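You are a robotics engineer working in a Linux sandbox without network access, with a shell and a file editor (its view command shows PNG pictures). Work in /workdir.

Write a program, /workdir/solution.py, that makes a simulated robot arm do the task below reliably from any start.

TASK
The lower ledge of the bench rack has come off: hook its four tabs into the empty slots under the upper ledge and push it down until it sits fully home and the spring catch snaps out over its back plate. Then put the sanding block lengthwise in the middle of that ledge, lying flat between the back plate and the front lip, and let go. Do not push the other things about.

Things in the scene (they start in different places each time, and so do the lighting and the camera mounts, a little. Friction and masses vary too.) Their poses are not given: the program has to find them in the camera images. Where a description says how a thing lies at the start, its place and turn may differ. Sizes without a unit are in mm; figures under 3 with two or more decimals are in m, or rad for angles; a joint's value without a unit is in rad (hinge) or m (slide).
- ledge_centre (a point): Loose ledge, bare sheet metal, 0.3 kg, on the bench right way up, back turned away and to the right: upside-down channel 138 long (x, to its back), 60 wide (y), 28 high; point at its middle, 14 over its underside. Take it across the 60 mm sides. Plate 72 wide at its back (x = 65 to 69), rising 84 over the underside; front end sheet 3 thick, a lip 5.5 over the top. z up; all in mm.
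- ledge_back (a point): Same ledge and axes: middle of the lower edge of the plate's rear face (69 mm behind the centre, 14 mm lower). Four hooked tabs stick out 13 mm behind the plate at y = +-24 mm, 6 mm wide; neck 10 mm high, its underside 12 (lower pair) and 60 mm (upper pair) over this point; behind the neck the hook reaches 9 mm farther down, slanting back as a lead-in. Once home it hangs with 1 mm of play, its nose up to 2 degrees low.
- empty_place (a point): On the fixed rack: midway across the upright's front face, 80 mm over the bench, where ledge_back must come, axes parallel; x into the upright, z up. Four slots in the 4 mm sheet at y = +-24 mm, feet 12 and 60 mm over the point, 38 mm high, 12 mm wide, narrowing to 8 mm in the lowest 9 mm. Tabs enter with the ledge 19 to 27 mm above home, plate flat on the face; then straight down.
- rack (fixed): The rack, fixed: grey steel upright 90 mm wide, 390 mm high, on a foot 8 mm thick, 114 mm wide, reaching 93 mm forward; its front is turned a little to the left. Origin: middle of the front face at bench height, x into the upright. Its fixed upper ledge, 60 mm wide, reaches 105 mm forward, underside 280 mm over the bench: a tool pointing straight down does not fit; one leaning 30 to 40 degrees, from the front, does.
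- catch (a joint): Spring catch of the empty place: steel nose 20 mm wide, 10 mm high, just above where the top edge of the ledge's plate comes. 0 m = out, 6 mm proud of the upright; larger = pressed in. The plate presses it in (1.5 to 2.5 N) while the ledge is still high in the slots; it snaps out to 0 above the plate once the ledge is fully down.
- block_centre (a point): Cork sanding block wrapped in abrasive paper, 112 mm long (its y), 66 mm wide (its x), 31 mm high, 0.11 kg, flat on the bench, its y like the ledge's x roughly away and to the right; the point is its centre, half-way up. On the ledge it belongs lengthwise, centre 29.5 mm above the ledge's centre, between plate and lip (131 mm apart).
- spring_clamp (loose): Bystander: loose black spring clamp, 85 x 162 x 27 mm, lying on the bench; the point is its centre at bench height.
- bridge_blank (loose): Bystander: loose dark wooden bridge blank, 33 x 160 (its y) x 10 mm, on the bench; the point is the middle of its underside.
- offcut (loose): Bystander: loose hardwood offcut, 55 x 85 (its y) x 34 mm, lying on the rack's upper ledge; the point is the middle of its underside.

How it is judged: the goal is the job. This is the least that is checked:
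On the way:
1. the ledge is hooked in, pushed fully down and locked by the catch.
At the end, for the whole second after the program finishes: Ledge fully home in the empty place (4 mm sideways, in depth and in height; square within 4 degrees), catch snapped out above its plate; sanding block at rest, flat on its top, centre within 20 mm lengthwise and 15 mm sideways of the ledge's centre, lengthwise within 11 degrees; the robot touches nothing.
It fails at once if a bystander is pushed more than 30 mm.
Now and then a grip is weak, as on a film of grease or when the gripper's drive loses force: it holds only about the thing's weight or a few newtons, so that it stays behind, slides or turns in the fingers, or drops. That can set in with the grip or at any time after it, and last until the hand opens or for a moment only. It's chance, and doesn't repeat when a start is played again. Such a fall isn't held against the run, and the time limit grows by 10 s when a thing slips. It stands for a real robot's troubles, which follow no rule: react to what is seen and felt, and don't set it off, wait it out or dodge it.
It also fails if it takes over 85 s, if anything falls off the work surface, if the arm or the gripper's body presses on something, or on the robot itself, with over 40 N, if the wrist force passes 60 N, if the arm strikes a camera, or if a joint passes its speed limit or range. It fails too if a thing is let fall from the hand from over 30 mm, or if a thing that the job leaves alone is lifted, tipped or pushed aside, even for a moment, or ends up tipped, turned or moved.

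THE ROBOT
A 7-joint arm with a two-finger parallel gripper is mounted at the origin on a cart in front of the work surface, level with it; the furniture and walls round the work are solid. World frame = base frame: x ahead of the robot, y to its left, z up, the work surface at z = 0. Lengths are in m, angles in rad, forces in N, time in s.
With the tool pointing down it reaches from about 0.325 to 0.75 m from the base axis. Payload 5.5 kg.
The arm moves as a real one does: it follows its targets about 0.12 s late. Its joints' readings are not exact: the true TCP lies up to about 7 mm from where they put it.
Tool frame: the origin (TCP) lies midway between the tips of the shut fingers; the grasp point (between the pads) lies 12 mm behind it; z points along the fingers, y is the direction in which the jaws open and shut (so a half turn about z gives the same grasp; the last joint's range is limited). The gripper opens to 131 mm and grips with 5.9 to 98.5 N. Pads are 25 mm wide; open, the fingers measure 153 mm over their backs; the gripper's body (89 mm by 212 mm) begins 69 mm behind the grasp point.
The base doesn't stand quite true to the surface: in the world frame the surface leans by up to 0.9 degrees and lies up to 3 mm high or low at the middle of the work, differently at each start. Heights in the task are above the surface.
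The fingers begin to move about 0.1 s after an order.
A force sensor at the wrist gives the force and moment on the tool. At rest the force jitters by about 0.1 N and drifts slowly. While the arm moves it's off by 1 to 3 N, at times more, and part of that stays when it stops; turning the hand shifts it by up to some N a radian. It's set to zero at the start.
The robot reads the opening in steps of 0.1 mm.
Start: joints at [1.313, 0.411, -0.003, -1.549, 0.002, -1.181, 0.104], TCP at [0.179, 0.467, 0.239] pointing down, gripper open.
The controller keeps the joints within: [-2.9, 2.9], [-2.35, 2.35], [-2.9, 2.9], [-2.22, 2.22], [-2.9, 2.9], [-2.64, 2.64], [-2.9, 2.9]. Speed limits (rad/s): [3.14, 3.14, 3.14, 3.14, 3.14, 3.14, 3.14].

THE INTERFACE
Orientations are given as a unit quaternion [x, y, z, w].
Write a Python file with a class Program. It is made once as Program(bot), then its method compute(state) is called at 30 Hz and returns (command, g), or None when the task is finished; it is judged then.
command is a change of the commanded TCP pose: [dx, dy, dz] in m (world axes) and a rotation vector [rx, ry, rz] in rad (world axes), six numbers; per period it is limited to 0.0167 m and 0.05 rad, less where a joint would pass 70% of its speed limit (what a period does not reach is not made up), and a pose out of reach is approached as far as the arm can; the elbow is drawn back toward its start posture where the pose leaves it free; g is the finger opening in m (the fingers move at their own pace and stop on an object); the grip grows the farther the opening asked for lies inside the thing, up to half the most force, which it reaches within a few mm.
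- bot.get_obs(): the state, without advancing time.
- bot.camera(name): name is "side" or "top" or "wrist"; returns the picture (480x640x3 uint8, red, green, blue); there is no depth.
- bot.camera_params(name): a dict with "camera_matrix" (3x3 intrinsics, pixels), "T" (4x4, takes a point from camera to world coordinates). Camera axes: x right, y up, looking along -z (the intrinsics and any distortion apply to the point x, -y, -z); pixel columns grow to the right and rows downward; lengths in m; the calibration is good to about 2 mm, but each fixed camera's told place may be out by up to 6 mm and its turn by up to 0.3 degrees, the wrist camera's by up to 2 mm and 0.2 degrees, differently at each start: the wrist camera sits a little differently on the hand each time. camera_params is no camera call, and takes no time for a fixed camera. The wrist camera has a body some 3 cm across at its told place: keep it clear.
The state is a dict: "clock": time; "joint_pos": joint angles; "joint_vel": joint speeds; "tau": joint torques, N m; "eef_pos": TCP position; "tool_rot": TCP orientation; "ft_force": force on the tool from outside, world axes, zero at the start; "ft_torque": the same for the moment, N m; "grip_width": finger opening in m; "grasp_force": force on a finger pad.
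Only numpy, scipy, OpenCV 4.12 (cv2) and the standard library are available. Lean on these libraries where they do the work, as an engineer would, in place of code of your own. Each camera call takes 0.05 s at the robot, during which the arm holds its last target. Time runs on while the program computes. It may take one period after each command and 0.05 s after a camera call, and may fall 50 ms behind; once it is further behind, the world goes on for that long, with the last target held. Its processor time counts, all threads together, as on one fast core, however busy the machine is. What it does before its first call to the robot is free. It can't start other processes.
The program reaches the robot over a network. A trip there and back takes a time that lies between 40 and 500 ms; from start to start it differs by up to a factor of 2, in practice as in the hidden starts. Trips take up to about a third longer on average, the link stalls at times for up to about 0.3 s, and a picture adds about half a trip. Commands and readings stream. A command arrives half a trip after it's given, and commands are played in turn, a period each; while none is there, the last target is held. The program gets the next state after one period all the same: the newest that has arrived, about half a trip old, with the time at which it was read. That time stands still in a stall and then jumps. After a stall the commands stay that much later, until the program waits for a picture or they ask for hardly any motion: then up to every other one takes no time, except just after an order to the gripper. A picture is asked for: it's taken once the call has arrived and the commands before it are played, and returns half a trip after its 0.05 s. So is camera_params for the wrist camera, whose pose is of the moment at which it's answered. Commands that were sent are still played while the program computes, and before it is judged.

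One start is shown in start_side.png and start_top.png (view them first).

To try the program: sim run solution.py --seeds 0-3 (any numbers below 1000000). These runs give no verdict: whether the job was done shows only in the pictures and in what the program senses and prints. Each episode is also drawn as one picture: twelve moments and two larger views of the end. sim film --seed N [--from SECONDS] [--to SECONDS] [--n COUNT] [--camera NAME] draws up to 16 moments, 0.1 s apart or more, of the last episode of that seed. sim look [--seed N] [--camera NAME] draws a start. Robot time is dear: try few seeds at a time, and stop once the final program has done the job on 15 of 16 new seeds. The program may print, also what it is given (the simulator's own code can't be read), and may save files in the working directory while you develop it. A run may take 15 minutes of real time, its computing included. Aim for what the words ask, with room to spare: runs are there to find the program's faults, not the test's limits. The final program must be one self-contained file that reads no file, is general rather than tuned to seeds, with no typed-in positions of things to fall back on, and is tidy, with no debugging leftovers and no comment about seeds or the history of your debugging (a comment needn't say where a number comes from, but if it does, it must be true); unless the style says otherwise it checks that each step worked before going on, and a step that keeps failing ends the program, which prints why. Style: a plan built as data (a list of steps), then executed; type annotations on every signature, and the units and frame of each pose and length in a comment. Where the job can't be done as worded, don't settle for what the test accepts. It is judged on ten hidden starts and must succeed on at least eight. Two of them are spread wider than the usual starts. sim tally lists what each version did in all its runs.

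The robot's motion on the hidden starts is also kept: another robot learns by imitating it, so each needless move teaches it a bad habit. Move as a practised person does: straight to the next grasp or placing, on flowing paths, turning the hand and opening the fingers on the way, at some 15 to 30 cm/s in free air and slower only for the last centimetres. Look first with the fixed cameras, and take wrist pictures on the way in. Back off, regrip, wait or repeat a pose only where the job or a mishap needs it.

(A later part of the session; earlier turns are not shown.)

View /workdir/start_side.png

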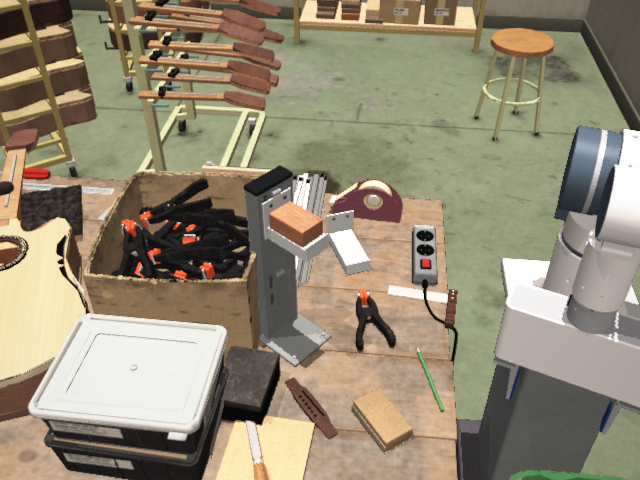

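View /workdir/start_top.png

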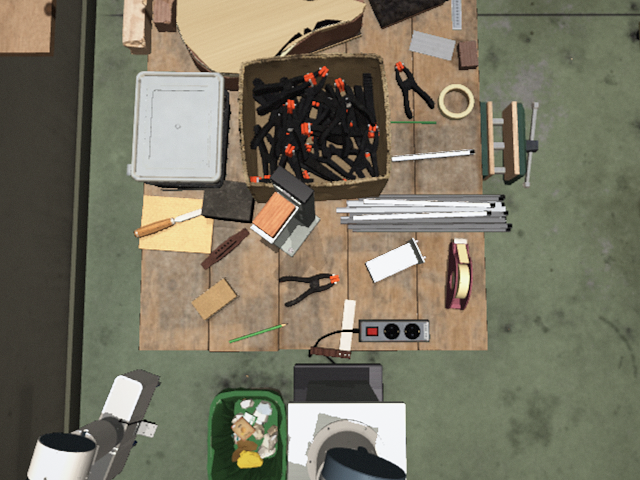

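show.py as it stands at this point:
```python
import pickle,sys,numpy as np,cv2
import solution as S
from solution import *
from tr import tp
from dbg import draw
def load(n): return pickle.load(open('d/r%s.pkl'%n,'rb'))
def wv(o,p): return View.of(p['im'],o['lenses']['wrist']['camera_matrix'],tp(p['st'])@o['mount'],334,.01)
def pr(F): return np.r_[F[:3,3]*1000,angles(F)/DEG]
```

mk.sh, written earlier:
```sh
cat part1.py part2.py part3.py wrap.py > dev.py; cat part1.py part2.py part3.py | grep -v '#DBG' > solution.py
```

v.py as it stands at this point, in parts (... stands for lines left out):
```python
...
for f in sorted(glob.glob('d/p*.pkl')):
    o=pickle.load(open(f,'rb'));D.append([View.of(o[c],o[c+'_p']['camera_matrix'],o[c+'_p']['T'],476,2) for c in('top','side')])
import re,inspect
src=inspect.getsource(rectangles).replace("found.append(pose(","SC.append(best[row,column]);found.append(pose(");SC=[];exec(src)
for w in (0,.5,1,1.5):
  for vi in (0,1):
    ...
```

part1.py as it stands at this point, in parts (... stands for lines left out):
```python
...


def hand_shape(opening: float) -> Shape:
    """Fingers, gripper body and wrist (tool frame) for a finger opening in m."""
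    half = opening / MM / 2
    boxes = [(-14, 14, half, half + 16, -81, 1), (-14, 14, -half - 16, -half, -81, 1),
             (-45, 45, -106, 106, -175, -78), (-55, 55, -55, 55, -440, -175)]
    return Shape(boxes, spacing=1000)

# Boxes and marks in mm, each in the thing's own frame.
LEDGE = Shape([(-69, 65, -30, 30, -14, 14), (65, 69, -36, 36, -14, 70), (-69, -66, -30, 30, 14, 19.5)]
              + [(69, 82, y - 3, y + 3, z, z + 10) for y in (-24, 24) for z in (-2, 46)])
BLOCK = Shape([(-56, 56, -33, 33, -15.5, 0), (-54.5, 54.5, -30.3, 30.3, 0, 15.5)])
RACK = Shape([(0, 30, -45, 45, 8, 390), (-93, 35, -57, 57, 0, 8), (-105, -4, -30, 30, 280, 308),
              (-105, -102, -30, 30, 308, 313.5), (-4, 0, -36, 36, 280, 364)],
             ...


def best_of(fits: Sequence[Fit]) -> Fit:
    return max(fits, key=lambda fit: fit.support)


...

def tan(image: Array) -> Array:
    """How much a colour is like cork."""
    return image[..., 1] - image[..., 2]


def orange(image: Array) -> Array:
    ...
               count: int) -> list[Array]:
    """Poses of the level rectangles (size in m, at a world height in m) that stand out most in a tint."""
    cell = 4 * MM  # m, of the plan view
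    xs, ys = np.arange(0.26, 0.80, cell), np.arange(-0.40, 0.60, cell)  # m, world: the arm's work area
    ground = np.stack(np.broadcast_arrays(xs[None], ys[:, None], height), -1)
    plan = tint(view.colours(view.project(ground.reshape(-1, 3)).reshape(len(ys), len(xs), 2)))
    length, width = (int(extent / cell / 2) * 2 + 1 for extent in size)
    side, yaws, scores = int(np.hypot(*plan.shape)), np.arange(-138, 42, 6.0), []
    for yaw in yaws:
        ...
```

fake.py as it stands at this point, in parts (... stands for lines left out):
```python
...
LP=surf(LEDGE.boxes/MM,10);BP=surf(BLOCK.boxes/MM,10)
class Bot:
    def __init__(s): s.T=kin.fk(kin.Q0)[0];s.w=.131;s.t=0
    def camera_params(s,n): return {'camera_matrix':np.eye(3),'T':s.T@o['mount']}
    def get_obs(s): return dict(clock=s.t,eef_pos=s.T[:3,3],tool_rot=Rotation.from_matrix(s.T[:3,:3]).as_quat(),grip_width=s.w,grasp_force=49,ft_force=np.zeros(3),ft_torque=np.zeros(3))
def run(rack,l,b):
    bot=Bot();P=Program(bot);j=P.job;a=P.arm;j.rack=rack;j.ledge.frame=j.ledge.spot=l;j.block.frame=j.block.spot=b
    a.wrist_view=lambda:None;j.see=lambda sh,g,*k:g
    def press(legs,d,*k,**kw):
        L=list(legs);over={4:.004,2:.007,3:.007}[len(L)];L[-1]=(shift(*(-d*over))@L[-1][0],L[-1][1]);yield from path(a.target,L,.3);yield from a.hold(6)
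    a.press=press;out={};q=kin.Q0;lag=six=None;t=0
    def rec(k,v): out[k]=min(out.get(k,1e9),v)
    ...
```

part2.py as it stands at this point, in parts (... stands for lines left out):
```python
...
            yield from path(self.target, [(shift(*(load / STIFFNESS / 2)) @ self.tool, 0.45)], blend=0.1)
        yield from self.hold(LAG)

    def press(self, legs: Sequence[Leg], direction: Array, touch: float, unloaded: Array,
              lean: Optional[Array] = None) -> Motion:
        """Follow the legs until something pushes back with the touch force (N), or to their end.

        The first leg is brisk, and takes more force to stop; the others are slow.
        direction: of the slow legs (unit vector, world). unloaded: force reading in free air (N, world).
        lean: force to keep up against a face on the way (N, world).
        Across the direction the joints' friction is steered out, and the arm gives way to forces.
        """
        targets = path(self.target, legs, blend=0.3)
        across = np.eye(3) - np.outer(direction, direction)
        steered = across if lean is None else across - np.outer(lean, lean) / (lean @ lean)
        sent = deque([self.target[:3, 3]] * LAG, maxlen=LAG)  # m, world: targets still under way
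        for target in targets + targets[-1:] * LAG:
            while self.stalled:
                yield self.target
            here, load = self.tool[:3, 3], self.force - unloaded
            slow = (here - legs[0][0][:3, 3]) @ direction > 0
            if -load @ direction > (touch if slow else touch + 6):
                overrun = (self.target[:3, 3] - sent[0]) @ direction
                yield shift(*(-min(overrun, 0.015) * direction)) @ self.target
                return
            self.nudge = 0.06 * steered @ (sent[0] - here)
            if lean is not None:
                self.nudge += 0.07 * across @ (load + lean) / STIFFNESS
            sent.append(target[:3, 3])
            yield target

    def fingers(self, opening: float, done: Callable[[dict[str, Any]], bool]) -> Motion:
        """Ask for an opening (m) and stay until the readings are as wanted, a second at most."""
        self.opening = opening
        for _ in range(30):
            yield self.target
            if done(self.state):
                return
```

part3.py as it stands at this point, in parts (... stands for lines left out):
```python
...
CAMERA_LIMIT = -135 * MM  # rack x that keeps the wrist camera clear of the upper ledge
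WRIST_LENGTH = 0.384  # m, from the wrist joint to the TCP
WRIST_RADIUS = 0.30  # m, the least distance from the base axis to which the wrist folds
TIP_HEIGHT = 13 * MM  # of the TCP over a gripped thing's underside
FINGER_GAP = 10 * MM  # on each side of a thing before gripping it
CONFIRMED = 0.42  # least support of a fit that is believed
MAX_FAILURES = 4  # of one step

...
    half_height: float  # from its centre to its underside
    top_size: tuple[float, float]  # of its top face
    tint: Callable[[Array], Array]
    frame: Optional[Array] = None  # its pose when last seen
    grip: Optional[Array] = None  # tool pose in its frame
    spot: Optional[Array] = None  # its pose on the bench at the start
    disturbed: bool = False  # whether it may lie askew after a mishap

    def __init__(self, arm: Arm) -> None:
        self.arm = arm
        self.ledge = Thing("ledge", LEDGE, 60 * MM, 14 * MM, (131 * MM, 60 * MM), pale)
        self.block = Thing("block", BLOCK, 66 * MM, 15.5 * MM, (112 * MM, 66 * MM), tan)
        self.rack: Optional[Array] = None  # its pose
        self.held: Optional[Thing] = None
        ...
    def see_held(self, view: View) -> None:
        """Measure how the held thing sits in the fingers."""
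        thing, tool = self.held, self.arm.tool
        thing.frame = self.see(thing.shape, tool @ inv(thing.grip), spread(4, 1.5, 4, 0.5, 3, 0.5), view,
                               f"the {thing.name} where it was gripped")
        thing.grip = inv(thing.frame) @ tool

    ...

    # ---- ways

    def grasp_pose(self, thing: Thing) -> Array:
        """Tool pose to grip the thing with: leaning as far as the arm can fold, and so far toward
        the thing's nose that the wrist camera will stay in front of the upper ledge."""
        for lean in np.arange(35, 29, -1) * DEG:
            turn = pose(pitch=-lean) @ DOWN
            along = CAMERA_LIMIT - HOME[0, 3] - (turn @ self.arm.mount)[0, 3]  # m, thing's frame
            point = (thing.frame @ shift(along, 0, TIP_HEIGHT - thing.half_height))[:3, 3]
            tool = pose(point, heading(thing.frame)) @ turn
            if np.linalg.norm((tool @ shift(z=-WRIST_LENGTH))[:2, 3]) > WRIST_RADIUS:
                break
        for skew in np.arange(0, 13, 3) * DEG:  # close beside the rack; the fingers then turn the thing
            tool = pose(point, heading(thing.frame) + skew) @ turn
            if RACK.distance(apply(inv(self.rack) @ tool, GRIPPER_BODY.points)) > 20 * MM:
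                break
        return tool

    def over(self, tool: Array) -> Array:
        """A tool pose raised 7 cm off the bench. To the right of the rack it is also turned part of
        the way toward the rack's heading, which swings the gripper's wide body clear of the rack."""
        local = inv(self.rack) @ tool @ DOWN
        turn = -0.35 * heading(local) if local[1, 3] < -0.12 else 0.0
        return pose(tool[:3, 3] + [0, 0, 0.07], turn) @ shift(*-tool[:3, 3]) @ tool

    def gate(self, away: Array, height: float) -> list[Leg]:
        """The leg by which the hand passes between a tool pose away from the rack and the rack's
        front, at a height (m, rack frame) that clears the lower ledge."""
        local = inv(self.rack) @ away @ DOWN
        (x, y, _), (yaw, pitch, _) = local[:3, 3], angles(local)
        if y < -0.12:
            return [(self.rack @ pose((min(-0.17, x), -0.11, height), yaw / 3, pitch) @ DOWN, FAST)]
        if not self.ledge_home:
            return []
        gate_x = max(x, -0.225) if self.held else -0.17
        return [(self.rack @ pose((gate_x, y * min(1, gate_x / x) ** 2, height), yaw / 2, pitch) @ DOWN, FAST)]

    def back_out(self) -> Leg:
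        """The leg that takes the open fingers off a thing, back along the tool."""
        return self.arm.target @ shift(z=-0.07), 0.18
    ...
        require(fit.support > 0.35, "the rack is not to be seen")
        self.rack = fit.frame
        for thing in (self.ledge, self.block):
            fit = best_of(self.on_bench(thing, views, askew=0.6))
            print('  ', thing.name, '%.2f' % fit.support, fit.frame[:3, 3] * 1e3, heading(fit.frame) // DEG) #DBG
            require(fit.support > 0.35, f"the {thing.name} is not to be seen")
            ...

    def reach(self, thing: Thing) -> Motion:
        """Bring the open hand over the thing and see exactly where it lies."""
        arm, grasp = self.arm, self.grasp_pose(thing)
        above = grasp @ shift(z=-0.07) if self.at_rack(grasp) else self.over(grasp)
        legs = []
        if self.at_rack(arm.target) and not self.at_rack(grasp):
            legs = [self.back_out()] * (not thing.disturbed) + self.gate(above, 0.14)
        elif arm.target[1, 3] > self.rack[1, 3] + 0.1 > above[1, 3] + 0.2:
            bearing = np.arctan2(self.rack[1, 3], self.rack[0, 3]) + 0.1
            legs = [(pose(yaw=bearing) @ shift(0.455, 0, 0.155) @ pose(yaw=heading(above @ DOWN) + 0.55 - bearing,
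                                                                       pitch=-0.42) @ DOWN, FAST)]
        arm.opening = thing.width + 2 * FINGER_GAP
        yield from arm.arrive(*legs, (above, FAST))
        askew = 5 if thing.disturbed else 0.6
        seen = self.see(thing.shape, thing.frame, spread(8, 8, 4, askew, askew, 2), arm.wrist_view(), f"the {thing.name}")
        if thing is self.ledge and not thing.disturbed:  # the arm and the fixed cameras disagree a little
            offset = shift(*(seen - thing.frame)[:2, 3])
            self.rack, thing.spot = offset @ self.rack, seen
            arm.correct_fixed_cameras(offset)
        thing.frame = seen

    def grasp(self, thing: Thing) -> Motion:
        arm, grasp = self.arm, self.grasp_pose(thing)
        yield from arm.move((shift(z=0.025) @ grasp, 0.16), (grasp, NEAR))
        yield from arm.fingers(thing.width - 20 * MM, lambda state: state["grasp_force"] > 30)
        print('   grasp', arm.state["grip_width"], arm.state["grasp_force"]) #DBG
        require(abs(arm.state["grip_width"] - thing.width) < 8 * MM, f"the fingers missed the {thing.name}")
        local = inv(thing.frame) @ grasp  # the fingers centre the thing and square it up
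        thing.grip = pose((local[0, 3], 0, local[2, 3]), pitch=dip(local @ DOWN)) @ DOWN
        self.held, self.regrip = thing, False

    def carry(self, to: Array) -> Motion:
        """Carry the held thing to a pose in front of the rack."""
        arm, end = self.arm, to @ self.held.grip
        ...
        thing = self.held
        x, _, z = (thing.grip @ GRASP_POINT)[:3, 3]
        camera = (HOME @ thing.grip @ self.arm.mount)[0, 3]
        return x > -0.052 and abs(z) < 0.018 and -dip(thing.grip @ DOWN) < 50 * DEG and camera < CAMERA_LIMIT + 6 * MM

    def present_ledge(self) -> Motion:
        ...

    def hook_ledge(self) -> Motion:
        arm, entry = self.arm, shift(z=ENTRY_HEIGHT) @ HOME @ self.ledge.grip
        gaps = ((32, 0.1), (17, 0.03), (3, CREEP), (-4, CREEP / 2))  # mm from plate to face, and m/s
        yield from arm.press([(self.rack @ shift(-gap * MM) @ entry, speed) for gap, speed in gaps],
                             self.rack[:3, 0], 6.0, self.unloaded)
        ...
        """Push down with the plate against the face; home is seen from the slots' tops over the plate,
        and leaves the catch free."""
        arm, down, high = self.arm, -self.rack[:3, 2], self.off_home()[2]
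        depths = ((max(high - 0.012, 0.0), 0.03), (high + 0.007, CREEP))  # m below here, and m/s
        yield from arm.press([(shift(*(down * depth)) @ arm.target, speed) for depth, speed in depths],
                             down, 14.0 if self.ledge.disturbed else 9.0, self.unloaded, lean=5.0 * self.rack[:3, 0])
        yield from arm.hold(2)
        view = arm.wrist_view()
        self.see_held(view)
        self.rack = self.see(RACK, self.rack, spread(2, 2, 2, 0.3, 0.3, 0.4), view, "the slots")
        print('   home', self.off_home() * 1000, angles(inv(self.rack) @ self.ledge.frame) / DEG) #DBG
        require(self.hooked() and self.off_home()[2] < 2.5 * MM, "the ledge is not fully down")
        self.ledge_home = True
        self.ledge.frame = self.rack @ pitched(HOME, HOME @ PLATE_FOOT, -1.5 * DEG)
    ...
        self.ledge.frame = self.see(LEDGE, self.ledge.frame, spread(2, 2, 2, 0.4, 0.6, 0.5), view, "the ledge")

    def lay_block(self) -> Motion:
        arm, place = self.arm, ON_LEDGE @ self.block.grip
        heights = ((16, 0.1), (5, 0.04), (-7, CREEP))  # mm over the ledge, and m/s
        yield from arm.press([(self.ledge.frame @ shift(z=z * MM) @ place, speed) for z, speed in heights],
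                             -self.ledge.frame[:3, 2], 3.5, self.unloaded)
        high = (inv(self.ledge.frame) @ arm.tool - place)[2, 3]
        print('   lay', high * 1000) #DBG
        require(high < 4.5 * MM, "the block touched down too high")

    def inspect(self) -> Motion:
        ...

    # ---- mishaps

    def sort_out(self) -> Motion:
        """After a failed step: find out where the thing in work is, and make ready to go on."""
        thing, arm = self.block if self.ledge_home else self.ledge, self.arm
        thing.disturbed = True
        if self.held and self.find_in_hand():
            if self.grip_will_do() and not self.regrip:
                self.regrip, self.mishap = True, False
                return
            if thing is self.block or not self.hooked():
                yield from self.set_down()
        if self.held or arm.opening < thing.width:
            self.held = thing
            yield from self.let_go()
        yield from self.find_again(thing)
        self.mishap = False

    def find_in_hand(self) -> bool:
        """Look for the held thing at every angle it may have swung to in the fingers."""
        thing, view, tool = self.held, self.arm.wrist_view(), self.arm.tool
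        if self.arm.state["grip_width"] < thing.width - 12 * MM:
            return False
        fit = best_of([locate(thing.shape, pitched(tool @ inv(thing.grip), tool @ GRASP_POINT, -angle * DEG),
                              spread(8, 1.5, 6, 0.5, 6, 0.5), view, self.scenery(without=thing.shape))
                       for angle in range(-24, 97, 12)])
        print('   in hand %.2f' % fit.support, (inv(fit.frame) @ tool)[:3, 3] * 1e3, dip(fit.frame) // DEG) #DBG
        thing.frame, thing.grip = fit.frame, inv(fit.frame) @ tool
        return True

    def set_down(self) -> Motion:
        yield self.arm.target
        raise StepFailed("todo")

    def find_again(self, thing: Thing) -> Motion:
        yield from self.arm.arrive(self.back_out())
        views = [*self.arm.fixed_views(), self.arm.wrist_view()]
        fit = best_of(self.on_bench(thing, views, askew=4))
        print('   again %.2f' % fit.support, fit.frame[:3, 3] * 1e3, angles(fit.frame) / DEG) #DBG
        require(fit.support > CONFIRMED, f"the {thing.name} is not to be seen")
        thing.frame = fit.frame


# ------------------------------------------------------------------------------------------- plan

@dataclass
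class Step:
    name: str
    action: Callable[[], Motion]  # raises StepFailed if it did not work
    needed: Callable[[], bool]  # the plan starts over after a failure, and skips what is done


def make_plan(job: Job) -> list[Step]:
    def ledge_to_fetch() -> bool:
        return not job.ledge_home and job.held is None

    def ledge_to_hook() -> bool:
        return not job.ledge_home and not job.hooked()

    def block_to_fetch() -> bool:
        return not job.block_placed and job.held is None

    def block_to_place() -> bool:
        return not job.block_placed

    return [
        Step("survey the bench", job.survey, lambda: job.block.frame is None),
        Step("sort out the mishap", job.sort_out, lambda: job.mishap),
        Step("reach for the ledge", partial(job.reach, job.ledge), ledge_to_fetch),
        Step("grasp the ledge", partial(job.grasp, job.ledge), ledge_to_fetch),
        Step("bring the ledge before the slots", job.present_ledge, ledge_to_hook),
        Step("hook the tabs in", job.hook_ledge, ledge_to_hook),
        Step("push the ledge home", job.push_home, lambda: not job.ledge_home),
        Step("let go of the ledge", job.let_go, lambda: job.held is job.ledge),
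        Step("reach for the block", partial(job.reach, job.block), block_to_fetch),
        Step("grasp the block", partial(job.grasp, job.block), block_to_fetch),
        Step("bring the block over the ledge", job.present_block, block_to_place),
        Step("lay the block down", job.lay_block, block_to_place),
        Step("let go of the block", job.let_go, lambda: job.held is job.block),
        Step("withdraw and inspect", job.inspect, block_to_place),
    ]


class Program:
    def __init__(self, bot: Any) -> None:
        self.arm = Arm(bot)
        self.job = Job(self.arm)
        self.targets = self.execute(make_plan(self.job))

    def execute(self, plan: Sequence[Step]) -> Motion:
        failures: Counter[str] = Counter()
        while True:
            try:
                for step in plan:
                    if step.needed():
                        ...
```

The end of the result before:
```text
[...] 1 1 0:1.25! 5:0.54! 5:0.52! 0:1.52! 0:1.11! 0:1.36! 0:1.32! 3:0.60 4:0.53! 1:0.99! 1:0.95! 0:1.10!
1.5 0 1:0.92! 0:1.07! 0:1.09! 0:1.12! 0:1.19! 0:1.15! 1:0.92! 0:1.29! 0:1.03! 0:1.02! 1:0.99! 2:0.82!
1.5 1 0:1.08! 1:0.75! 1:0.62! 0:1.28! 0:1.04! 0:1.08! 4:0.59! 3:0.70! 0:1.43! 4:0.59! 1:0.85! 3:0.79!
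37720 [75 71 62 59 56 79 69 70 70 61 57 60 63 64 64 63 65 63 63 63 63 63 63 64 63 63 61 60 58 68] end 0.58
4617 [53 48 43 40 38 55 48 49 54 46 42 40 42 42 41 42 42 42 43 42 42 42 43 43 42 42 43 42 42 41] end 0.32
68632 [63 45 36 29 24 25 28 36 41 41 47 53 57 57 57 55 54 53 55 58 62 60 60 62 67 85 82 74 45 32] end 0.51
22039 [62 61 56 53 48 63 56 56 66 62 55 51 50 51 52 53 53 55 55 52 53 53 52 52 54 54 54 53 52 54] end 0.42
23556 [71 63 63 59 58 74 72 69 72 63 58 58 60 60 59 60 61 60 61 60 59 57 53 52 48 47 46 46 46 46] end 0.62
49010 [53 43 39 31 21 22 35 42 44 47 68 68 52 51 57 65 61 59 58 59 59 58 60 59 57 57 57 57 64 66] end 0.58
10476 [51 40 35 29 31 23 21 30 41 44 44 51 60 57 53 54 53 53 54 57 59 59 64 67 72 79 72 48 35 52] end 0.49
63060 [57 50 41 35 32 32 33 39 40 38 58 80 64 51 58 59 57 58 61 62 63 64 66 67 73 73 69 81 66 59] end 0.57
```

```bash
cd /workdir; sed -i 's/(-56, 56, -33, 33, -15.5, 0), (-54.5, 54.5, -30.3, 30.3, 0, 15.5)/(-56, 56, -33, 33, -15.5, 0), (-55, 55, -31, 31, 0, 15.5)/' part1.py; sh mk.sh; cat > v.py <<'E'
from show import *
import glob
np.set_printoptions(precision=2,linewidth=200)
D=[]
for f in sorted(glob.glob('d/p*.pkl')):
    o=pickle.load(open(f,'rb'));D.append([View.of(o[c],o[c+'_p']['camera_matrix'],o[c+'_p']['T'],476,2) for c in('top','side')])
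import re,inspect
src=inspect.getsource(rectangles).replace("found.append(pose(","SC.append(best[row,column]);found.append(pose(");SC=[];exec(src)
def mk(w,hi,fold):
    def tint(im):
        t=im[...,1]-im[...,2]-w*(im[...,0]-im[...,1]);t=t-np.median(t[20:-40,10:80]);t=np.clip(t,-.03,None)
        return np.minimum(t,hi-fold*(t-hi))
    return tint
for w,hi,fold in ((.4,9,0),(0,.2,0),(.4,.2,0),(.4,.15,0),(.4,.2,1),(.2,.2,1)):
  for vi in (0,1):
    out=[]
    for V in D:
        SC.clear();c=rectangles(V[vi],mk(w,hi,fold),.031,(.112,.066),6)
        fits=[refine(BLOCK,t@shift(z=-.0155),spread(10,10,3,.6,.6,10),V,[]).support*(t[0,3]<.6) for t in c];k=int(np.argmax(fits))
        out.append('%d:%.2f'%(k,SC[k]/max(SC[:k]+SC[k+1:]))+('!' if fits[k]<.5 else ''))
    print(w,hi,fold,vi,*out)
E
OMP_NUM_THREADS=1 python3 v.py
```

```text
0.4 9 0 0 0:1.47 0:1.24 0:1.30 0:1.28 0:1.06 0:1.69 0:1.22 0:1.25 0:1.33 0:1.42 0:1.46 0:1.59!
0.4 9 0 1 0:1.11 4:0.72! 1:0.91! 1:0.82 1:0.61 0:1.31 1:0.90 1:0.98 2:0.80 0:1.11 0:1.28 0:1.10
0 0.2 0 0 1:0.92 1:0.70 1:0.64 1:0.76 1:0.70 0:1.03 1:0.72 1:0.91 1:0.68 1:0.85 1:0.93 1:0.89!
0 0.2 0 1 0:1.63 1:1.00 2:0.63! 0:1.12 1:0.72 0:1.57 0:1.38 0:1.18 0:1.06 0:1.34 0:1.43 0:1.47
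0.4 0.2 0 0 0:1.47 0:1.24 0:1.30 0:1.28 0:1.06 0:1.69 0:1.22 0:1.25 0:1.33 0:1.42 0:1.46 0:1.59!
0.4 0.2 0 1 0:1.11 4:0.72! 1:0.91! 1:0.82 1:0.61 0:1.31 1:0.90 1:0.98 2:0.80 0:1.11 0:1.28 0:1.10
0.4 0.15 0 0 0:1.47 0:1.24 0:1.30 0:1.28 0:1.08 0:1.69 0:1.22 0:1.26 0:1.33 0:1.42 0:1.46 0:1.59!
0.4 0.15 0 1 0:1.13 3:0.74! 1:0.89! 1:0.87 1:0.61 0:1.31 1:0.95 1:0.98 2:0.81 0:1.11 0:1.28 0:1.10
0.4 0.2 1 0 0:1.47 0:1.24 0:1.30 0:1.28 0:1.06 0:1.69 0:1.22 0:1.25 0:1.33 0:1.42 0:1.46 0:1.59!
0.4 0.2 1 1 0:1.11 4:0.72! 1:0.91! 1:0.82 1:0.61 0:1.31 1:0.90 1:0.98 2:0.80 0:1.11 0:1.28 0:1.10
0.2 0.2 1 0 0:1.28 1:0.98 1:0.88 0:1.08 1:0.94 0:1.29 0:1.06 0:1.13 1:0.98 0:1.15 0:1.26 0:1.18!
0.2 0.2 1 1 0:1.32 2:0.86! 2:0.76! 1:0.95 1:0.64 0:1.45 0:1.09 0:1.03 2:0.95 0:1.21 0:1.38 0:1.32
```

```bash
cd /workdir; python3 - <<'E'
import re
s=open('part1.py').read()
s=s.replace('''    return image[..., 1] - image[..., 2]
''','''    return image[..., 1] - image[..., 2] - 0.4 * (image[..., 0] - image[..., 1])
''')
s=s.replace('''np.arange(0.26, 0.80, cell)''','''np.arange(0.26, 0.74, cell)''')
s=s.replace('''    length, width = (int(''','''    plan = np.maximum(plan, np.median(plan) - 0.03)  # nothing stands out just for lying next to black
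    length, width = (int(''')
s=s.replace('''             (-45, 45, -106, 106, -175, -78), (-55, 55, -55, 55, -440, -175)]''','''             (-14, 14, -106, 106, -135, -81), (-44, 44, -106, 106, -175, -135), (-55, 55, -55, 55, -440, -175)]''')
s=s.replace("(-14, 14, half, half + 16, -81, 1), (-14, 14, -half - 16, -half, -81, 1)","(-14, 14, half + 1, half + 16, -81, 1), (-14, 14, -half - 16, -half - 1, -81, 1)")
s=s.replace('"""Fingers, gripper body and wrist (tool frame) for a finger opening in m."""','"""What the fingers, gripper body and wrist hide (tool frame), for a finger opening in m."""')
open('part1.py','w').write(s)

s=open('part2.py').read()
i=s.index('    def press(');j=s.index('    def fingers(')
s=s[:i]+'''    def press(self, legs: Sequence[Leg], direction: Array, touch: float, unloaded: Array,
              lean: Optional[Array] = None) -> Motion:
        """Follow the legs until something pushes back with the touch force (N), or to their end.

        The first leg is brisk, and takes more force to stop; the others are slow.
        direction: of the slow legs (unit vector, world). unloaded: force reading in free air (N, world).
        Across the direction, the drift from the joints' friction is steered out; or, given a force to
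        lean on a face with (N, world), the arm keeps that up and lets itself be guided.
        """
        targets = path(self.target, legs, blend=0.3)
        across = np.eye(3) - np.outer(direction, direction)
        sent = deque([self.target[:3, 3]] * LAG, maxlen=LAG)  # m, world: targets not yet felt
        nudges = deque([np.zeros(3)] * LAG, maxlen=LAG)  # m, world: corrections not yet felt
        for target in targets + targets[-1:] * LAG:
            while self.stalled:
                yield self.target
            here, load = self.tool[:3, 3], self.force - unloaded
            slow = (here - legs[0][0][:3, 3]) @ direction > 0
            if -load @ direction > (touch if slow else touch + 5):
                overrun = max((self.target[:3, 3] - point) @ direction for point in (sent[0], here))
                yield shift(*(-min(overrun, 0.015) * direction)) @ self.target
                return
            drift = across @ (sent[0] - here)
            if lean is None:
                self.nudge = 0.18 * (drift - sum(nudges))
            else:
                self.nudge = 0.025 * (drift - lean * (drift @ lean) / (lean @ lean))
                self.nudge += 0.07 * across @ (load + lean) / STIFFNESS
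            sent.append(target[:3, 3])
            nudges.append(self.nudge)
            yield target

'''+s[j:]
open('part2.py','w').write(s)

s=open('part3.py').read()
def rep(a,b):
    global s
    assert a in s,a
    s=s.replace(a,b)
def fn(name,new):
    global s
    i=s.index('    def %s('%name);m=re.search(r'\n(    def |    # ----|\n# ---)',s[i+5:]);s=s[:i]+new+s[i+5+m.start():]
rep("TIP_HEIGHT = 13 * MM  # of the TCP over a gripped thing's underside","GRASP_HEIGHT = 23 * MM  # of the grasp point over a gripped thing's underside")
rep("CONFIRMED = 0.42","FIRM = 25.0  # N on a pad, the least of a sound grip\nCARRY_HEIGHT = 0.14  # m, rack frame: of the TCP, clear of the lower ledge and of things on the bench\nCONFIRMED = 0.38")
rep('''    frame: Optional[Array] = None  # its pose when last seen
''','''    play: Array  # spread of its pose in the fingers, if it has not slipped
    frame: Optional[Array] = None  # its pose when last seen
''')
rep("(131 * MM, 60 * MM), pale)","(131 * MM, 60 * MM), pale,\n                           spread(4, 1.5, 4, 0.5, 3, 0.7))")
rep("BLOCK, 66 * MM, 15.5 * MM, (112 * MM, 66 * MM), tan)","BLOCK, 64 * MM, 15.5 * MM, (110 * MM, 62 * MM), tan,\n                           spread(3, 0.8, 0.7, 0.3, 0.4, 0.4))")
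rep("spread(4, 1.5, 4, 0.5, 3, 0.5), view,\n                               f\"the","thing.play, view, f\"the")
fn('on_bench','''    def on_bench(self, thing: Thing, views: Sequence[View], searched: Sequence[View], askew: float) -> list[Fit]:
        """Fits to the views of the thing lying on the bench within reach, tilted by about askew degrees
        at most. Its colour in the searched views suggests where, and counts in the support."""
        fits = []
        for view in searched:
            tops = rectangles(view, thing.tint, 2 * thing.half_height, thing.top_size, 4)
            for rank, top in enumerate(tops):
                if 0.33 < np.linalg.norm(top[:2, 3]) < 0.7:
                    fit = refine(thing.shape, top @ shift(z=-thing.half_height), spread(10, 10, 2.5 + askew, askew, askew, 10),
                                 views, self.scenery(without=thing.shape))
                    fits.append(Fit(fit.frame, fit.support - 0.03 * rank))
        return fits
''')
rep("self.on_bench(thing, views, askew=0.6)","self.on_bench(thing, views, views[:1], askew=0.6)")
fn('grasp_pose','''    def grasp_pose(self, thing: Thing) -> Array:
        """Tool pose to grip the thing with: leaning as far as the arm can fold, and so far toward
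        the thing's nose that the wrist camera will stay in front of the upper ledge."""
        for lean in np.arange(35, 29, -1) * DEG:
            turn = pose(pitch=-lean) @ DOWN @ inv(GRASP_POINT)
            along = CAMERA_LIMIT - HOME[0, 3] - (turn @ self.arm.mount)[0, 3]  # m, thing's frame
            point = (thing.frame @ shift(along, 0, GRASP_HEIGHT - thing.half_height))[:3, 3]
            tool = pose(point, heading(thing.frame)) @ turn
            if np.linalg.norm((tool @ shift(z=-WRIST_LENGTH))[:2, 3]) > WRIST_RADIUS:
                break
        for skew in np.arange(0, 13, 3) * DEG:  # close beside the rack; the fingers then turn the thing
            tool = pose(point, heading(thing.frame) + skew) @ turn
            if RACK.distance(apply(inv(self.rack) @ tool, GRIPPER_BODY.points)) > 20 * MM:
                break
        return self.camera_clear(tool)

    def camera_clear(self, tool: Array) -> Array:
        """The tool pose, drawn back as far as needed to keep the wrist camera off the upper ledge."""
        x, y, _ = (inv(self.rack) @ tool @ self.arm.mount)[:3, 3]
        return shift(*(self.rack[:3, 0] * min(0.0, CAMERA_LIMIT + 3 * MM - x))) @ tool if abs(y) < 0.06 else tool
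''')
rep("def gate(self, away: Array, height: float)","def gate(self, away: Array)")
rep('''        front, at a height (m, rack frame) that clears the lower ledge."""''','''        front."""''')
rep("-0.11, height)","-0.11, CARRY_HEIGHT)");rep("** 2, height)","** 2, CARRY_HEIGHT)");rep("self.gate(above, 0.14)","self.gate(above)")
rep('''        if thing is self.ledge and not thing.disturbed:  # the arm and the fixed cameras disagree a little
            offset = shift(*(seen - thing.frame)[:2, 3])
            self.rack, thing.spot = offset @ self.rack, seen
            arm.correct_fixed_cameras(offset)
        thing.frame = seen
''','''        if thing is self.ledge and not thing.disturbed:  # the arm and the fixed cameras disagree a little
            offset = shift(*(seen - thing.frame)[:2, 3])
            self.rack, self.block.frame = offset @ self.rack, offset @ self.block.frame
            arm.correct_fixed_cameras(offset)
        thing.frame = seen
        if not thing.disturbed:
            thing.spot = seen
''')
rep('''        askew = 5 if thing.disturbed else 0.6
        seen = self.see(thing.shape, thing.frame, spread(8, 8, 4, askew, askew, 2), arm''','''        doubt = spread(5, 5, 1.5, 1.5, 1.5, 3) if thing.disturbed else spread(8, 8, 3, 0.6, 0.6, 2)
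        seen = self.see(thing.shape, thing.frame, doubt, arm''')
rep('''state["grasp_force"] > 30)''','''state["grasp_force"] > FIRM)''')
rep('''        self.held, self.regrip = thing, False
''','''        self.held, self.regrip = thing, False
        require(self.hooked() and thing is self.ledge or self.grip_will_do(), f"the {thing.name} is not lying flat")
''')
fn('carry','''    def firmly(self, motion: Motion) -> Motion:
        """The motion, for as long as the grip is sound."""
        for target in motion:
            require(self.arm.state["grasp_force"] > FIRM, f"the grip on the {self.held.name} has gone weak")
            yield target

    def carry(self, to: Array) -> Motion:
        """Carry the held thing to a pose in front of the rack."""
        arm, legs = self.arm, []
        if not self.at_rack(arm.target):
            x, y, _ = (inv(self.rack) @ arm.target)[:3, 3]
            back = min(0.0, -0.23 - x) if self.ledge_home and y > -0.12 else 0.0  # m, from under the ledge's nose
            lifted = shift(*(self.rack[:3, 0] * back)) @ self.over(arm.target)
            legs = [(shift(z=0.01) @ arm.target, 0.1), (lifted, FAST), *self.gate(lifted)]
        yield from self.firmly(arm.arrive(*legs, (self.camera_clear(to @ self.held.grip), 0.22)))
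''')
rep("camera < CAMERA_LIMIT + 6 * MM","camera < CAMERA_LIMIT + 10 * MM")
rep("        return x > -0.052 and abs(z) < 0.018 and -dip(thing.grip @ DOWN) < 50 * DEG and camera < CAMERA_LIMIT + 10 * MM",
"""        lean = -dip(thing.grip @ DOWN)
        return x > -0.055 and abs(z) < 0.018 and 25 * DEG < lean < 48 * DEG and camera < CAMERA_LIMIT + 9 * MM""")
rep("((32, 0.1), (17, 0.03), (3, CREEP), (-4, CREEP / 2))","((15, 0.045), (2.5, CREEP), (-4, CREEP * 0.6))")
rep("(high + 0.007, CREEP)","(high + 0.006, CREEP)");rep("14.0 if self.ledge.disturbed else 9.0","13.0 if self.ledge.disturbed else 7.0")
rep("self.off_home()[2] < 2.5 * MM","self.off_home()[2] < 3 * MM")
rep('''        arm, place = self.arm, ON_LEDGE @ self.block.grip
        heights = ((16, 0.1), (5, 0.04), (-7, CREEP))  # mm over the ledge, and m/s
        yield from arm.press([(self.ledge.frame @ shift(z=z * MM) @ place, speed) for z, speed in heights],
                             -self.ledge.frame[:3, 2], 3.5, self.unloaded)
        high = (inv(self.ledge.frame) @ arm.tool - place)[2, 3]
''','''        arm, up = self.arm, self.ledge.frame[:3, 2]
        place = self.camera_clear(self.ledge.frame @ ON_LEDGE @ self.block.grip)
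        heights = ((15, 0.08), (5, 0.04), (-8, CREEP))  # mm over the ledge, and m/s
        yield from arm.press([(shift(*(up * z * MM)) @ place, speed) for z, speed in heights], -up, 3.0, self.unloaded)
        high = (arm.tool - place)[:3, 3] @ up
''')
rep('require(high < 4.5 * MM,','require(high < 7 * MM,')
i=s.index('    def sort_out(');j=s.index('# ------------------------------------------------------------------------------------------- plan')
s=s[:i]+'''    def sort_out(self) -> Motion:
        """After a failed step: find out where the thing in work is, and make ready to go on."""
        thing, arm = self.block if self.ledge_home else self.ledge, self.arm
        thing.disturbed = True
        if self.held and arm.state["grip_width"] < thing.width - 12 * MM:
            self.held = None
        if self.held:
            self.find_in_hand()
            hooked = thing is self.ledge and self.hooked()
            sound = arm.state["grasp_force"] > FIRM and self.grip_will_do()
            if (sound or hooked) and not self.regrip:
                self.regrip, self.mishap = True, False
                return
            if not hooked:
                yield from self.set_down()
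            yield from self.let_go()
        arm.opening = thing.width + 2 * FINGER_GAP
        yield from self.find_again(thing)
        self.mishap = False

    def find_in_hand(self) -> None:
        """Look for the held thing at every angle it may have swung to in the fingers."""
        thing, views = self.held, [*self.arm.fixed_views(), self.arm.wrist_view()]
        tool, scenery, doubt = self.arm.tool, self.scenery(without=thing.shape), spread(9, 1, 6, 0.5, 6, 0.5)
        fits = []
        for angle in np.arange(-30, 100, 12) * DEG:
            guess = pitched(tool @ inv(thing.grip), tool @ GRASP_POINT, -angle)
            fits += [refine(thing.shape, guess, doubt, views, scenery, start)
                     for start in [guess, *search(thing.shape, guess, doubt, views[-1], scenery)[:1]]]
        thing.frame = best_of(fits).frame
        thing.grip = inv(thing.frame) @ tool
        print('   in hand', np.sort([f.support for f in fits])[::-1][:6] * 100, thing.grip[:3, 3] * 1e3, dip(thing.frame) // DEG) #DBG

    def set_down(self) -> Motion:
        """Put the held thing down, on the ledge if it is over it, else where it came from. One that
        has turned in the fingers is stood on its lower end and let swing flat in a loosened grip."""
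        thing, arm = self.held, self.arm
        on_ledge = thing is self.block and self.at_rack(arm.tool)
        flat = self.ledge.frame @ ON_LEDGE if on_ledge else thing.spot
        tilt, lean = dip(thing.frame), -dip(arm.tool @ DOWN)

        def hand(angle: float, height: float) -> Array:
            """Tool pose with the thing pitched by the angle (rad), its lowest point the height (m) up."""
            end = thing.shape.boxes[0, 0, int(tilt > 0)]
            local = pitched(np.eye(4), shift(end, 0, -thing.half_height), angle)
            sunk = -thing.half_height - apply(local, thing.shape.points)[:, 2].min()
            point = (flat @ shift(z=sunk + height) @ local @ thing.grip @ GRASP_POINT)[:3, 3]
            point[2] = max(point[2], flat[2, 3] - thing.half_height + GRASP_HEIGHT - 2 * MM)
            return self.camera_clear(pose(point, heading(flat), -min(lean, 36 * DEG)) @ DOWN @ inv(GRASP_POINT))

        above, legs = hand(tilt, 0.015), []
        if not on_ledge and np.linalg.norm((above - arm.target)[:2, 3]) > 0.06:
            legs = [(shift(z=0.03) @ above, 0.2)]
            if self.at_rack(arm.target):
                legs = [(shift(*(self.rack[:3, 0] * -0.04)) @ arm.target, 0.1), *self.gate(above), *legs]
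        yield from arm.move(*legs, (above, 0.12))
        if abs(tilt) > 4 * DEG:
            arm.opening = arm.state["grip_width"] - LOOSE
        arc = [(hand(angle, 0.0), 0.04 if angle == tilt else NEAR) for angle in np.linspace(tilt, 0, 5)]
        yield from arm.move(*arc)
        thing.frame = flat

    def find_again(self, thing: Thing) -> Motion:
        """Find the thing from close by, or failing that with the arm out of the cameras' way."""
        arm = self.arm
        if (inv(self.rack) @ arm.target)[2, 3] < 0.06:
            yield from arm.arrive((self.over(arm.target), 0.18))
        elif self.at_rack(arm.target) and (inv(self.rack) @ arm.target)[0, 3] > -0.125:
            yield from arm.arrive(self.back_out())
        fit = self.look_for(thing, [*arm.fixed_views(), arm.wrist_view()])
        if fit.support < 0.5:
            yield from arm.arrive(*self.by_front(arm.target, arm.start), (arm.start, FAST))
            fit = self.look_for(thing, arm.fixed_views())
        require(fit.support > CONFIRMED, f"the {thing.name} is not to be seen lying the right way up")
        thing.frame = fit.frame
        self.block_placed = thing is self.block and self.block_in_place()

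    def look_for(self, thing: Thing, views: Sequence[View]) -> Fit:
        """The best fit of the thing where it was last seen, in its place on the rack, or on the bench."""
        scenery, doubt = self.scenery(without=thing.shape), spread(10, 6, 5, 2, 5, 6)
        place = self.ledge.frame @ ON_LEDGE if thing is self.block else self.rack @ HOME
        fits = [refine(thing.shape, guess, doubt, views, scenery, start) for guess in (thing.frame, place)
                for start in [guess, *search(thing.shape, guess, doubt, views[-1], scenery)]]
        fits += self.on_bench(thing, views, views, askew=0.6)
        best = best_of(fits)
        askew = refine(thing.shape, best.frame, spread(5, 5, 6, 6, 6, 5), views, scenery)
        print('   again', np.array([f.support for f in fits]) * 100, '%.2f' % askew.support, best.frame[:3, 3] * 1e3, angles(best.frame) / DEG) #DBG
        return askew if askew.support > best.support + 0.1 else best


'''+s[j:]
rep('''        elif arm.target[1, 3] > self.rack[1, 3] + 0.1 > above[1, 3] + 0.2:
            bearing = np.arctan2(self.rack[1, 3], self.rack[0, 3]) + 0.1
            legs = [(pose(yaw=bearing) @ shift(0.455, 0, 0.155) @ pose(yaw=heading(above @ DOWN) + 0.55 - bearing,
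                                                                       pitch=-0.42) @ DOWN, FAST)]
''','''        elif self.at_rack(grasp) and not self.at_rack(arm.target):
            legs = [(shift(*(self.rack[:3, 0] * -0.06)) @ above, FAST)]
        else:
            legs = self.by_front(arm.target, above)
''')
rep('''    def back_out(''','''    def by_front(self, start: Array, end: Array) -> list[Leg]:
        """The leg midway between base and rack, for a way from one side of the rack to the other."""
        right, left = sorted((start, end), key=lambda tool: tool[1, 3])
        if not right[1, 3] + 0.1 < self.rack[1, 3] < left[1, 3] - 0.1:
            return []
        bearing = np.arctan2(self.rack[1, 3], self.rack[0, 3]) + 0.1
        point = (0.455 * np.cos(bearing), 0.455 * np.sin(bearing), 0.155)  # m, world
        return [(pose(point, min(heading(right @ DOWN) + 0.55, heading(left @ DOWN)), -24 * DEG) @ DOWN, FAST)]

    def back_out(''')
rep("CARRY_HEIGHT = 0.14 ","LOOSE = 0.6 * MM  # squeeze that holds a thing but lets it swing\nCARRY_HEIGHT = 0.14 ")
open('part3.py','w').write(s)
s=open('part1.py').read()
s=s.replace('''    return max(fits, key=lambda fit: fit.support)''','''    return max(fits, key=lambda fit: fit.support, default=Fit(np.eye(4), 0.0))''')
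open('part1.py','w').write(s)
s=open('fake.py').read()
s=s.replace("over={4:.004,2:.007,3:.007}[len(L)]","over=.006 if len(L)==2 else .004 if abs(d[2])<.5 else .008").replace("'camera_matrix':np.eye(3),","'camera_matrix':np.eye(3),")
open('fake.py','w').write(s)
E
sh mk.sh; OMP_NUM_THREADS=1 python3 fake.py 0 60 > /tmp/f0 & OMP_NUM_THREADS=1 python3 /workdir/fake.py 1 80  > /tmp/f1 & 
cat > t1.py <<'E'
from show import *
import glob
np.set_printoptions(precision=1,linewidth=200)
for f in sorted(glob.glob('d/p*.pkl')):
    o=pickle.load(open(f,'rb'))
    class B:
        camera_params=lambda s,n:o[n+'_p'];camera=lambda s,n:o[n];get_obs=lambda s:o['obs']
    import dev;P=dev._P(B());list(P.job.survey())
E
OMP_NUM_THREADS=1 python3 t1.py | paste - - -; wait; cat /tmp/f0; echo; cat /tmp/f1
```

```text
   rack 0.59	   ledge 0.78 [532.7 -93.   15.5] -53.0	   block 0.61 [440.7 309.6  14.8] -60.0
   rack 0.55	   ledge 0.71 [483.8 308.   13.4] -52.0	   block 0.65 [ 499.4 -146.9   13.7] -68.0
   rack 0.65	   ledge 0.68 [437.5 375.8  12.9] -55.0	   block 0.58 [ 491.  -139.3   15.1] -52.0
   rack 0.57	   ledge 0.73 [392.9 410.4  13.2] -45.0	   block 0.64 [540.4 -88.   14.8] -53.0
   rack 0.67	   ledge 0.74 [492.6 291.4  14.5] -66.0	   block 0.68 [ 525.6 -141.5   14.8] -78.0
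   rack 0.63	   ledge 0.80 [507.  -92.7  14.6] -65.0	   block 0.62 [426.7 409.1  15.2] -50.0
   rack 0.57	   ledge 0.63 [412.1 381.9  13.6] -50.0	   block 0.66 [ 535.9 -100.3   14.4] -48.0
   rack 0.60	   ledge 0.78 [ 525.8 -164.4   16.4] -58.0	   block 0.68 [480.  285.6  15.5] -63.0
   rack 0.55	   ledge 0.70 [451.8 337.6  15.5] -45.0	   block 0.66 [ 521.1 -110.3   14.5] -48.0
   rack 0.62	   ledge 0.72 [507.4 -59.2  12.6] -54.0	   block 0.63 [455.6 313.1  15.1] -70.0
   rack 0.54	   ledge 0.76 [513.3 -62.6  13.3] -45.0	   block 0.57 [415.6 333.9  14.5] -56.0
   rack 0.46	   ledge 0.65 [ 521.6 -154.8   15.6] -68.0	   block 0.54 [455.1 287.1  15.3] -63.0
-ikerr grasp the block                            -12.1 p10   -0.0 [0.67, 0.13, -22.23, 0.47, 0.43, -54.17, 0.49, -0.1, -39.58]
-ikerr reach for the block                        -30.3 p10   -1.7 [0.63, 0.17, -41.33, 0.45, 0.31, -66.82, 0.5, -0.12, -39.29]
-ikerr reach for the ledge                         -3.8 p10   -0.0 [0.65, 0.17, -23.61, 0.5, -0.14, -43.2, 0.49, 0.35, -62.92]
-qd                                                -1.7 p10   -1.5 [0.65, 0.16, -25.98, 0.5, 0.4, -69.2, 0.55, -0.08, -49.73]
-time                                             -19.9 p10  -19.2 [0.67, 0.16, -42.93, 0.4, 0.41, -55.42, 0.55, -0.18, -48.27]
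block-ledge                                         6.7 p10    8.4 [0.66, 0.13, -38.61, 0.53, -0.13, -63.46, 0.5, 0.3, -56.54]
block-rack                                         40.0 p10   40.0 [0.67, 0.13, -22.23, 0.47, 0.43, -54.17, 0.49, -0.1, -39.58]
body-ledge bring the block over the ledge          31.9 p10   39.6 [0.63, 0.12, -20.91, 0.45, 0.27, -48.91, 0.54, -0.1, -67.55]
body-ledge grasp the block                         31.9 p10   39.6 [0.63, 0.12, -20.91, 0.45, 0.27, -48.91, 0.54, -0.1, -67.55]
body-ledge reach for the block                     37.8 p10   37.8 [0.66, 0.14, -38.91, 0.44, 0.35, -45.99, 0.53, -0.14, -48.99]
body-rack bring the block over the ledge           20.2 p10   38.6 [0.63, 0.15, -29.6, 0.46, 0.33, -52.66, 0.53, -0.08, -71.83]
body-rack bring the ledge before the slots         18.2 p10   36.3 [0.63, 0.12, -32.15, 0.54, -0.1, -63.68, 0.47, 0.34, -38.02]
body-rack grasp the block                          24.4 p10   55.3 [0.63, 0.12, -20.91, 0.45, 0.27, -48.91, 0.54, -0.1, -67.55]
body-rack grasp the ledge                          32.8 p10   67.4 [0.63, 0.12, -32.15, 0.54, -0.1, -63.68, 0.47, 0.34, -38.02]
body-rack hook the tabs in                         38.4 p10   38.4 [0.66, 0.14, -38.91, 0.44, 0.35, -45.99, 0.53, -0.14, -48.99]
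body-rack lay the block down                       35.4 p10   35.4 [0.65, 0.16, -25.98, 0.5, 0.4, -69.2, 0.55, -0.08, -49.73]
body-rack let go of the block                      42.4 p10   42.4 [0.67, 0.16, -42.93, 0.4, 0.41, -55.42, 0.55, -0.18, -48.27]
body-rack push the ledge home                      38.4 p10   38.4 [0.65, 0.17, -19.65, 0.51, -0.1, -63.77, 0.46, 0.32, -61.12]
body-rack reach for the block                      19.2 p10   38.1 [0.63, 0.12, -20.91, 0.45, 0.27, -48.91, 0.54, -0.1, -67.55]
body-rack reach for the ledge                      16.9 p10   53.2 [0.63, 0.12, -32.15, 0.54, -0.1, -63.68, 0.47, 0.34, -38.02]
body-rack withdraw and inspect                     41.8 p10   41.8 [0.65, 0.17, -19.65, 0.51, -0.1, -63.77, 0.46, 0.32, -61.12]
cam hook the tabs in                               30.0 p10   30.0 [0.66, 0.14, -38.91, 0.44, 0.35, -45.99, 0.53, -0.14, -48.99]
cam lay the block down                             36.6 p10   36.6 [0.65, 0.16, -25.98, 0.5, 0.4, -69.2, 0.55, -0.08, -49.73]
cam let go of the block                            36.6 p10   36.6 [0.67, 0.16, -42.93, 0.4, 0.41, -55.42, 0.55, -0.18, -48.27]
cam let go of the ledge                            30.0 p10   30.0 [0.65, 0.17, -19.65, 0.51, -0.1, -63.77, 0.46, 0.32, -61.12]
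cam push the ledge home                            30.0 p10   30.0 [0.66, 0.14, -38.91, 0.44, 0.35, -45.99, 0.53, -0.14, -48.99]
cam reach for the block                            30.0 p10   30.0 [0.66, 0.14, -38.91, 0.44, 0.35, -45.99, 0.53, -0.14, -48.99]
cam withdraw and inspect                           36.6 p10   36.6 [0.65, 0.16, -25.98, 0.5, 0.4, -69.2, 0.55, -0.08, -49.73]
fing-ledge bring the block over the ledge          23.7 p10   23.8 [0.64, 0.15, -18.36, 0.49, 0.42, -66.05, 0.51, -0.07, -72.91]
fing-ledge reach for the block                     17.1 p10   17.2 [0.64, 0.14, -42.29, 0.49, -0.09, -51.41, 0.46, 0.33, -38.11]
ledge-rack                                         21.5 p10   43.0 [0.63, 0.14, -24.4, 0.47, 0.28, -60.99, 0.49, -0.13, -73.61]

-ikerr bring the ledge before the slots            -7.3 p10   -0.0 [0.66, 0.16, -38.91, 0.48, -0.17, -39.35, 0.46, 0.42, -62.72]
-ikerr grasp the ledge                            -10.5 p10   -0.0 [0.66, 0.16, -38.91, 0.48, -0.17, -39.35, 0.46, 0.42, -62.72]
-ikerr reach for the block                        -29.0 p10   -0.0 [0.64, 0.13, -29.46, 0.4, 0.37, -74.54, 0.51, -0.13, -38.98]
-ikerr reach for the ledge                        -11.7 p10   -0.0 [0.66, 0.16, -38.91, 0.48, -0.17, -39.35, 0.46, 0.42, -62.72]
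-qd                                                -2.1 p10   -1.5 [0.67, 0.12, -21.46, 0.51, 0.42, -72.82, 0.51, -0.14, -62.96]
-time                                             -19.9 p10  -19.4 [0.67, 0.15, -28.38, 0.4, 0.43, -75.9, 0.48, -0.17, -67.97]
block-ledge                                         3.0 p10    9.0 [0.65, 0.17, -39.4, 0.56, -0.14, -59.91, 0.49, 0.33, -55.12]
block-rack                                         40.0 p10   40.0 [0.64, 0.13, -22.39, 0.49, 0.29, -52.18, 0.54, -0.16, -45.36]
body-ledge bring the block over the ledge          35.8 p10   50.5 [0.63, 0.14, -40.7, 0.48, 0.39, -41.22, 0.53, -0.1, -74.78]
body-ledge grasp the block                         35.8 p10   71.8 [0.63, 0.14, -40.7, 0.48, 0.39, -41.22, 0.53, -0.1, -74.78]
body-ledge reach for the block                     37.8 p10   37.8 [0.65, 0.17, -39.4, 0.56, -0.14, -59.91, 0.49, 0.33, -55.12]
body-rack bring the block over the ledge           15.8 p10   35.3 [0.63, 0.14, -40.7, 0.48, 0.39, -41.22, 0.53, -0.1, -74.78]
body-rack bring the ledge before the slots         10.0 p10   31.7 [0.63, 0.13, -18.21, 0.54, -0.06, -74.12, 0.47, 0.34, -60.18]
body-rack grasp the block                          26.2 p10   68.8 [0.63, 0.14, -40.7, 0.48, 0.39, -41.22, 0.53, -0.1, -74.78]
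body-rack grasp the ledge                          17.9 p10   60.5 [0.63, 0.13, -18.21, 0.54, -0.06, -74.12, 0.47, 0.34, -60.18]
body-rack hook the tabs in                         38.4 p10   38.4 [0.65, 0.17, -39.4, 0.56, -0.14, -59.91, 0.49, 0.33, -55.12]
body-rack lay the block down                       35.4 p10   35.4 [0.65, 0.13, -36.39, 0.46, 0.37, -74.71, 0.5, -0.17, -47.84]
body-rack let go of the block                      42.4 p10   42.4 [0.65, 0.16, -18.04, 0.43, 0.28, -56.07, 0.52, -0.14, -53.98]
body-rack push the ledge home                      38.4 p10   38.4 [0.65, 0.16, -35.62, 0.54, -0.11, -70.34, 0.51, 0.33, -64.78]
body-rack reach for the block                      15.4 p10   34.6 [0.63, 0.14, -40.7, 0.48, 0.39, -41.22, 0.53, -0.1, -74.78]
body-rack reach for the ledge                       3.4 p10   40.7 [0.63, 0.12, -21.62, 0.55, -0.06, -58.07, 0.42, 0.27, -51.46]
body-rack withdraw and inspect                     41.8 p10   41.8 [0.65, 0.16, -18.04, 0.43, 0.28, -56.07, 0.52, -0.14, -53.98]
cam hook the tabs in                               30.0 p10   30.0 [0.65, 0.17, -39.4, 0.56, -0.14, -59.91, 0.49, 0.33, -55.12]
cam lay the block down                             36.6 p10   36.6 [0.67, 0.17, -39.61, 0.38, 0.29, -47.52, 0.54, -0.09, -59.98]
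cam let go of the block                            36.6 p10   36.6 [0.65, 0.16, -18.04, 0.43, 0.28, -56.07, 0.52, -0.14, -53.98]
cam let go of the ledge                            30.0 p10   30.0 [0.67, 0.12, -24.66, 0.49, 0.33, -38.96, 0.49, -0.13, -67.19]
cam push the ledge home                            30.0 p10   30.0 [0.65, 0.17, -39.4, 0.56, -0.14, -59.91, 0.49, 0.33, -55.12]
cam reach for the block                            30.0 p10   30.0 [0.66, 0.16, -38.91, 0.48, -0.17, -39.35, 0.46, 0.42, -62.72]
cam withdraw and inspect                           36.6 p10   36.6 [0.65, 0.13, -36.39, 0.46, 0.37, -74.71, 0.5, -0.17, -47.84]
fing-ledge bring the block over the ledge          23.7 p10   23.8 [0.66, 0.15, -20.06, 0.44, 0.3, -70.96, 0.53, -0.11, -73.07]
fing-ledge reach for the block                      9.2 p10   17.4 [0.66, 0.16, -38.91, 0.48, -0.17, -39.35, 0.46, 0.42, -62.72]
ledge-rack                                         20.5 p10   43.0 [0.66, 0.17, -35.95, 0.51, 0.29, -57.68, 0.49, -0.09, -45.41]
```

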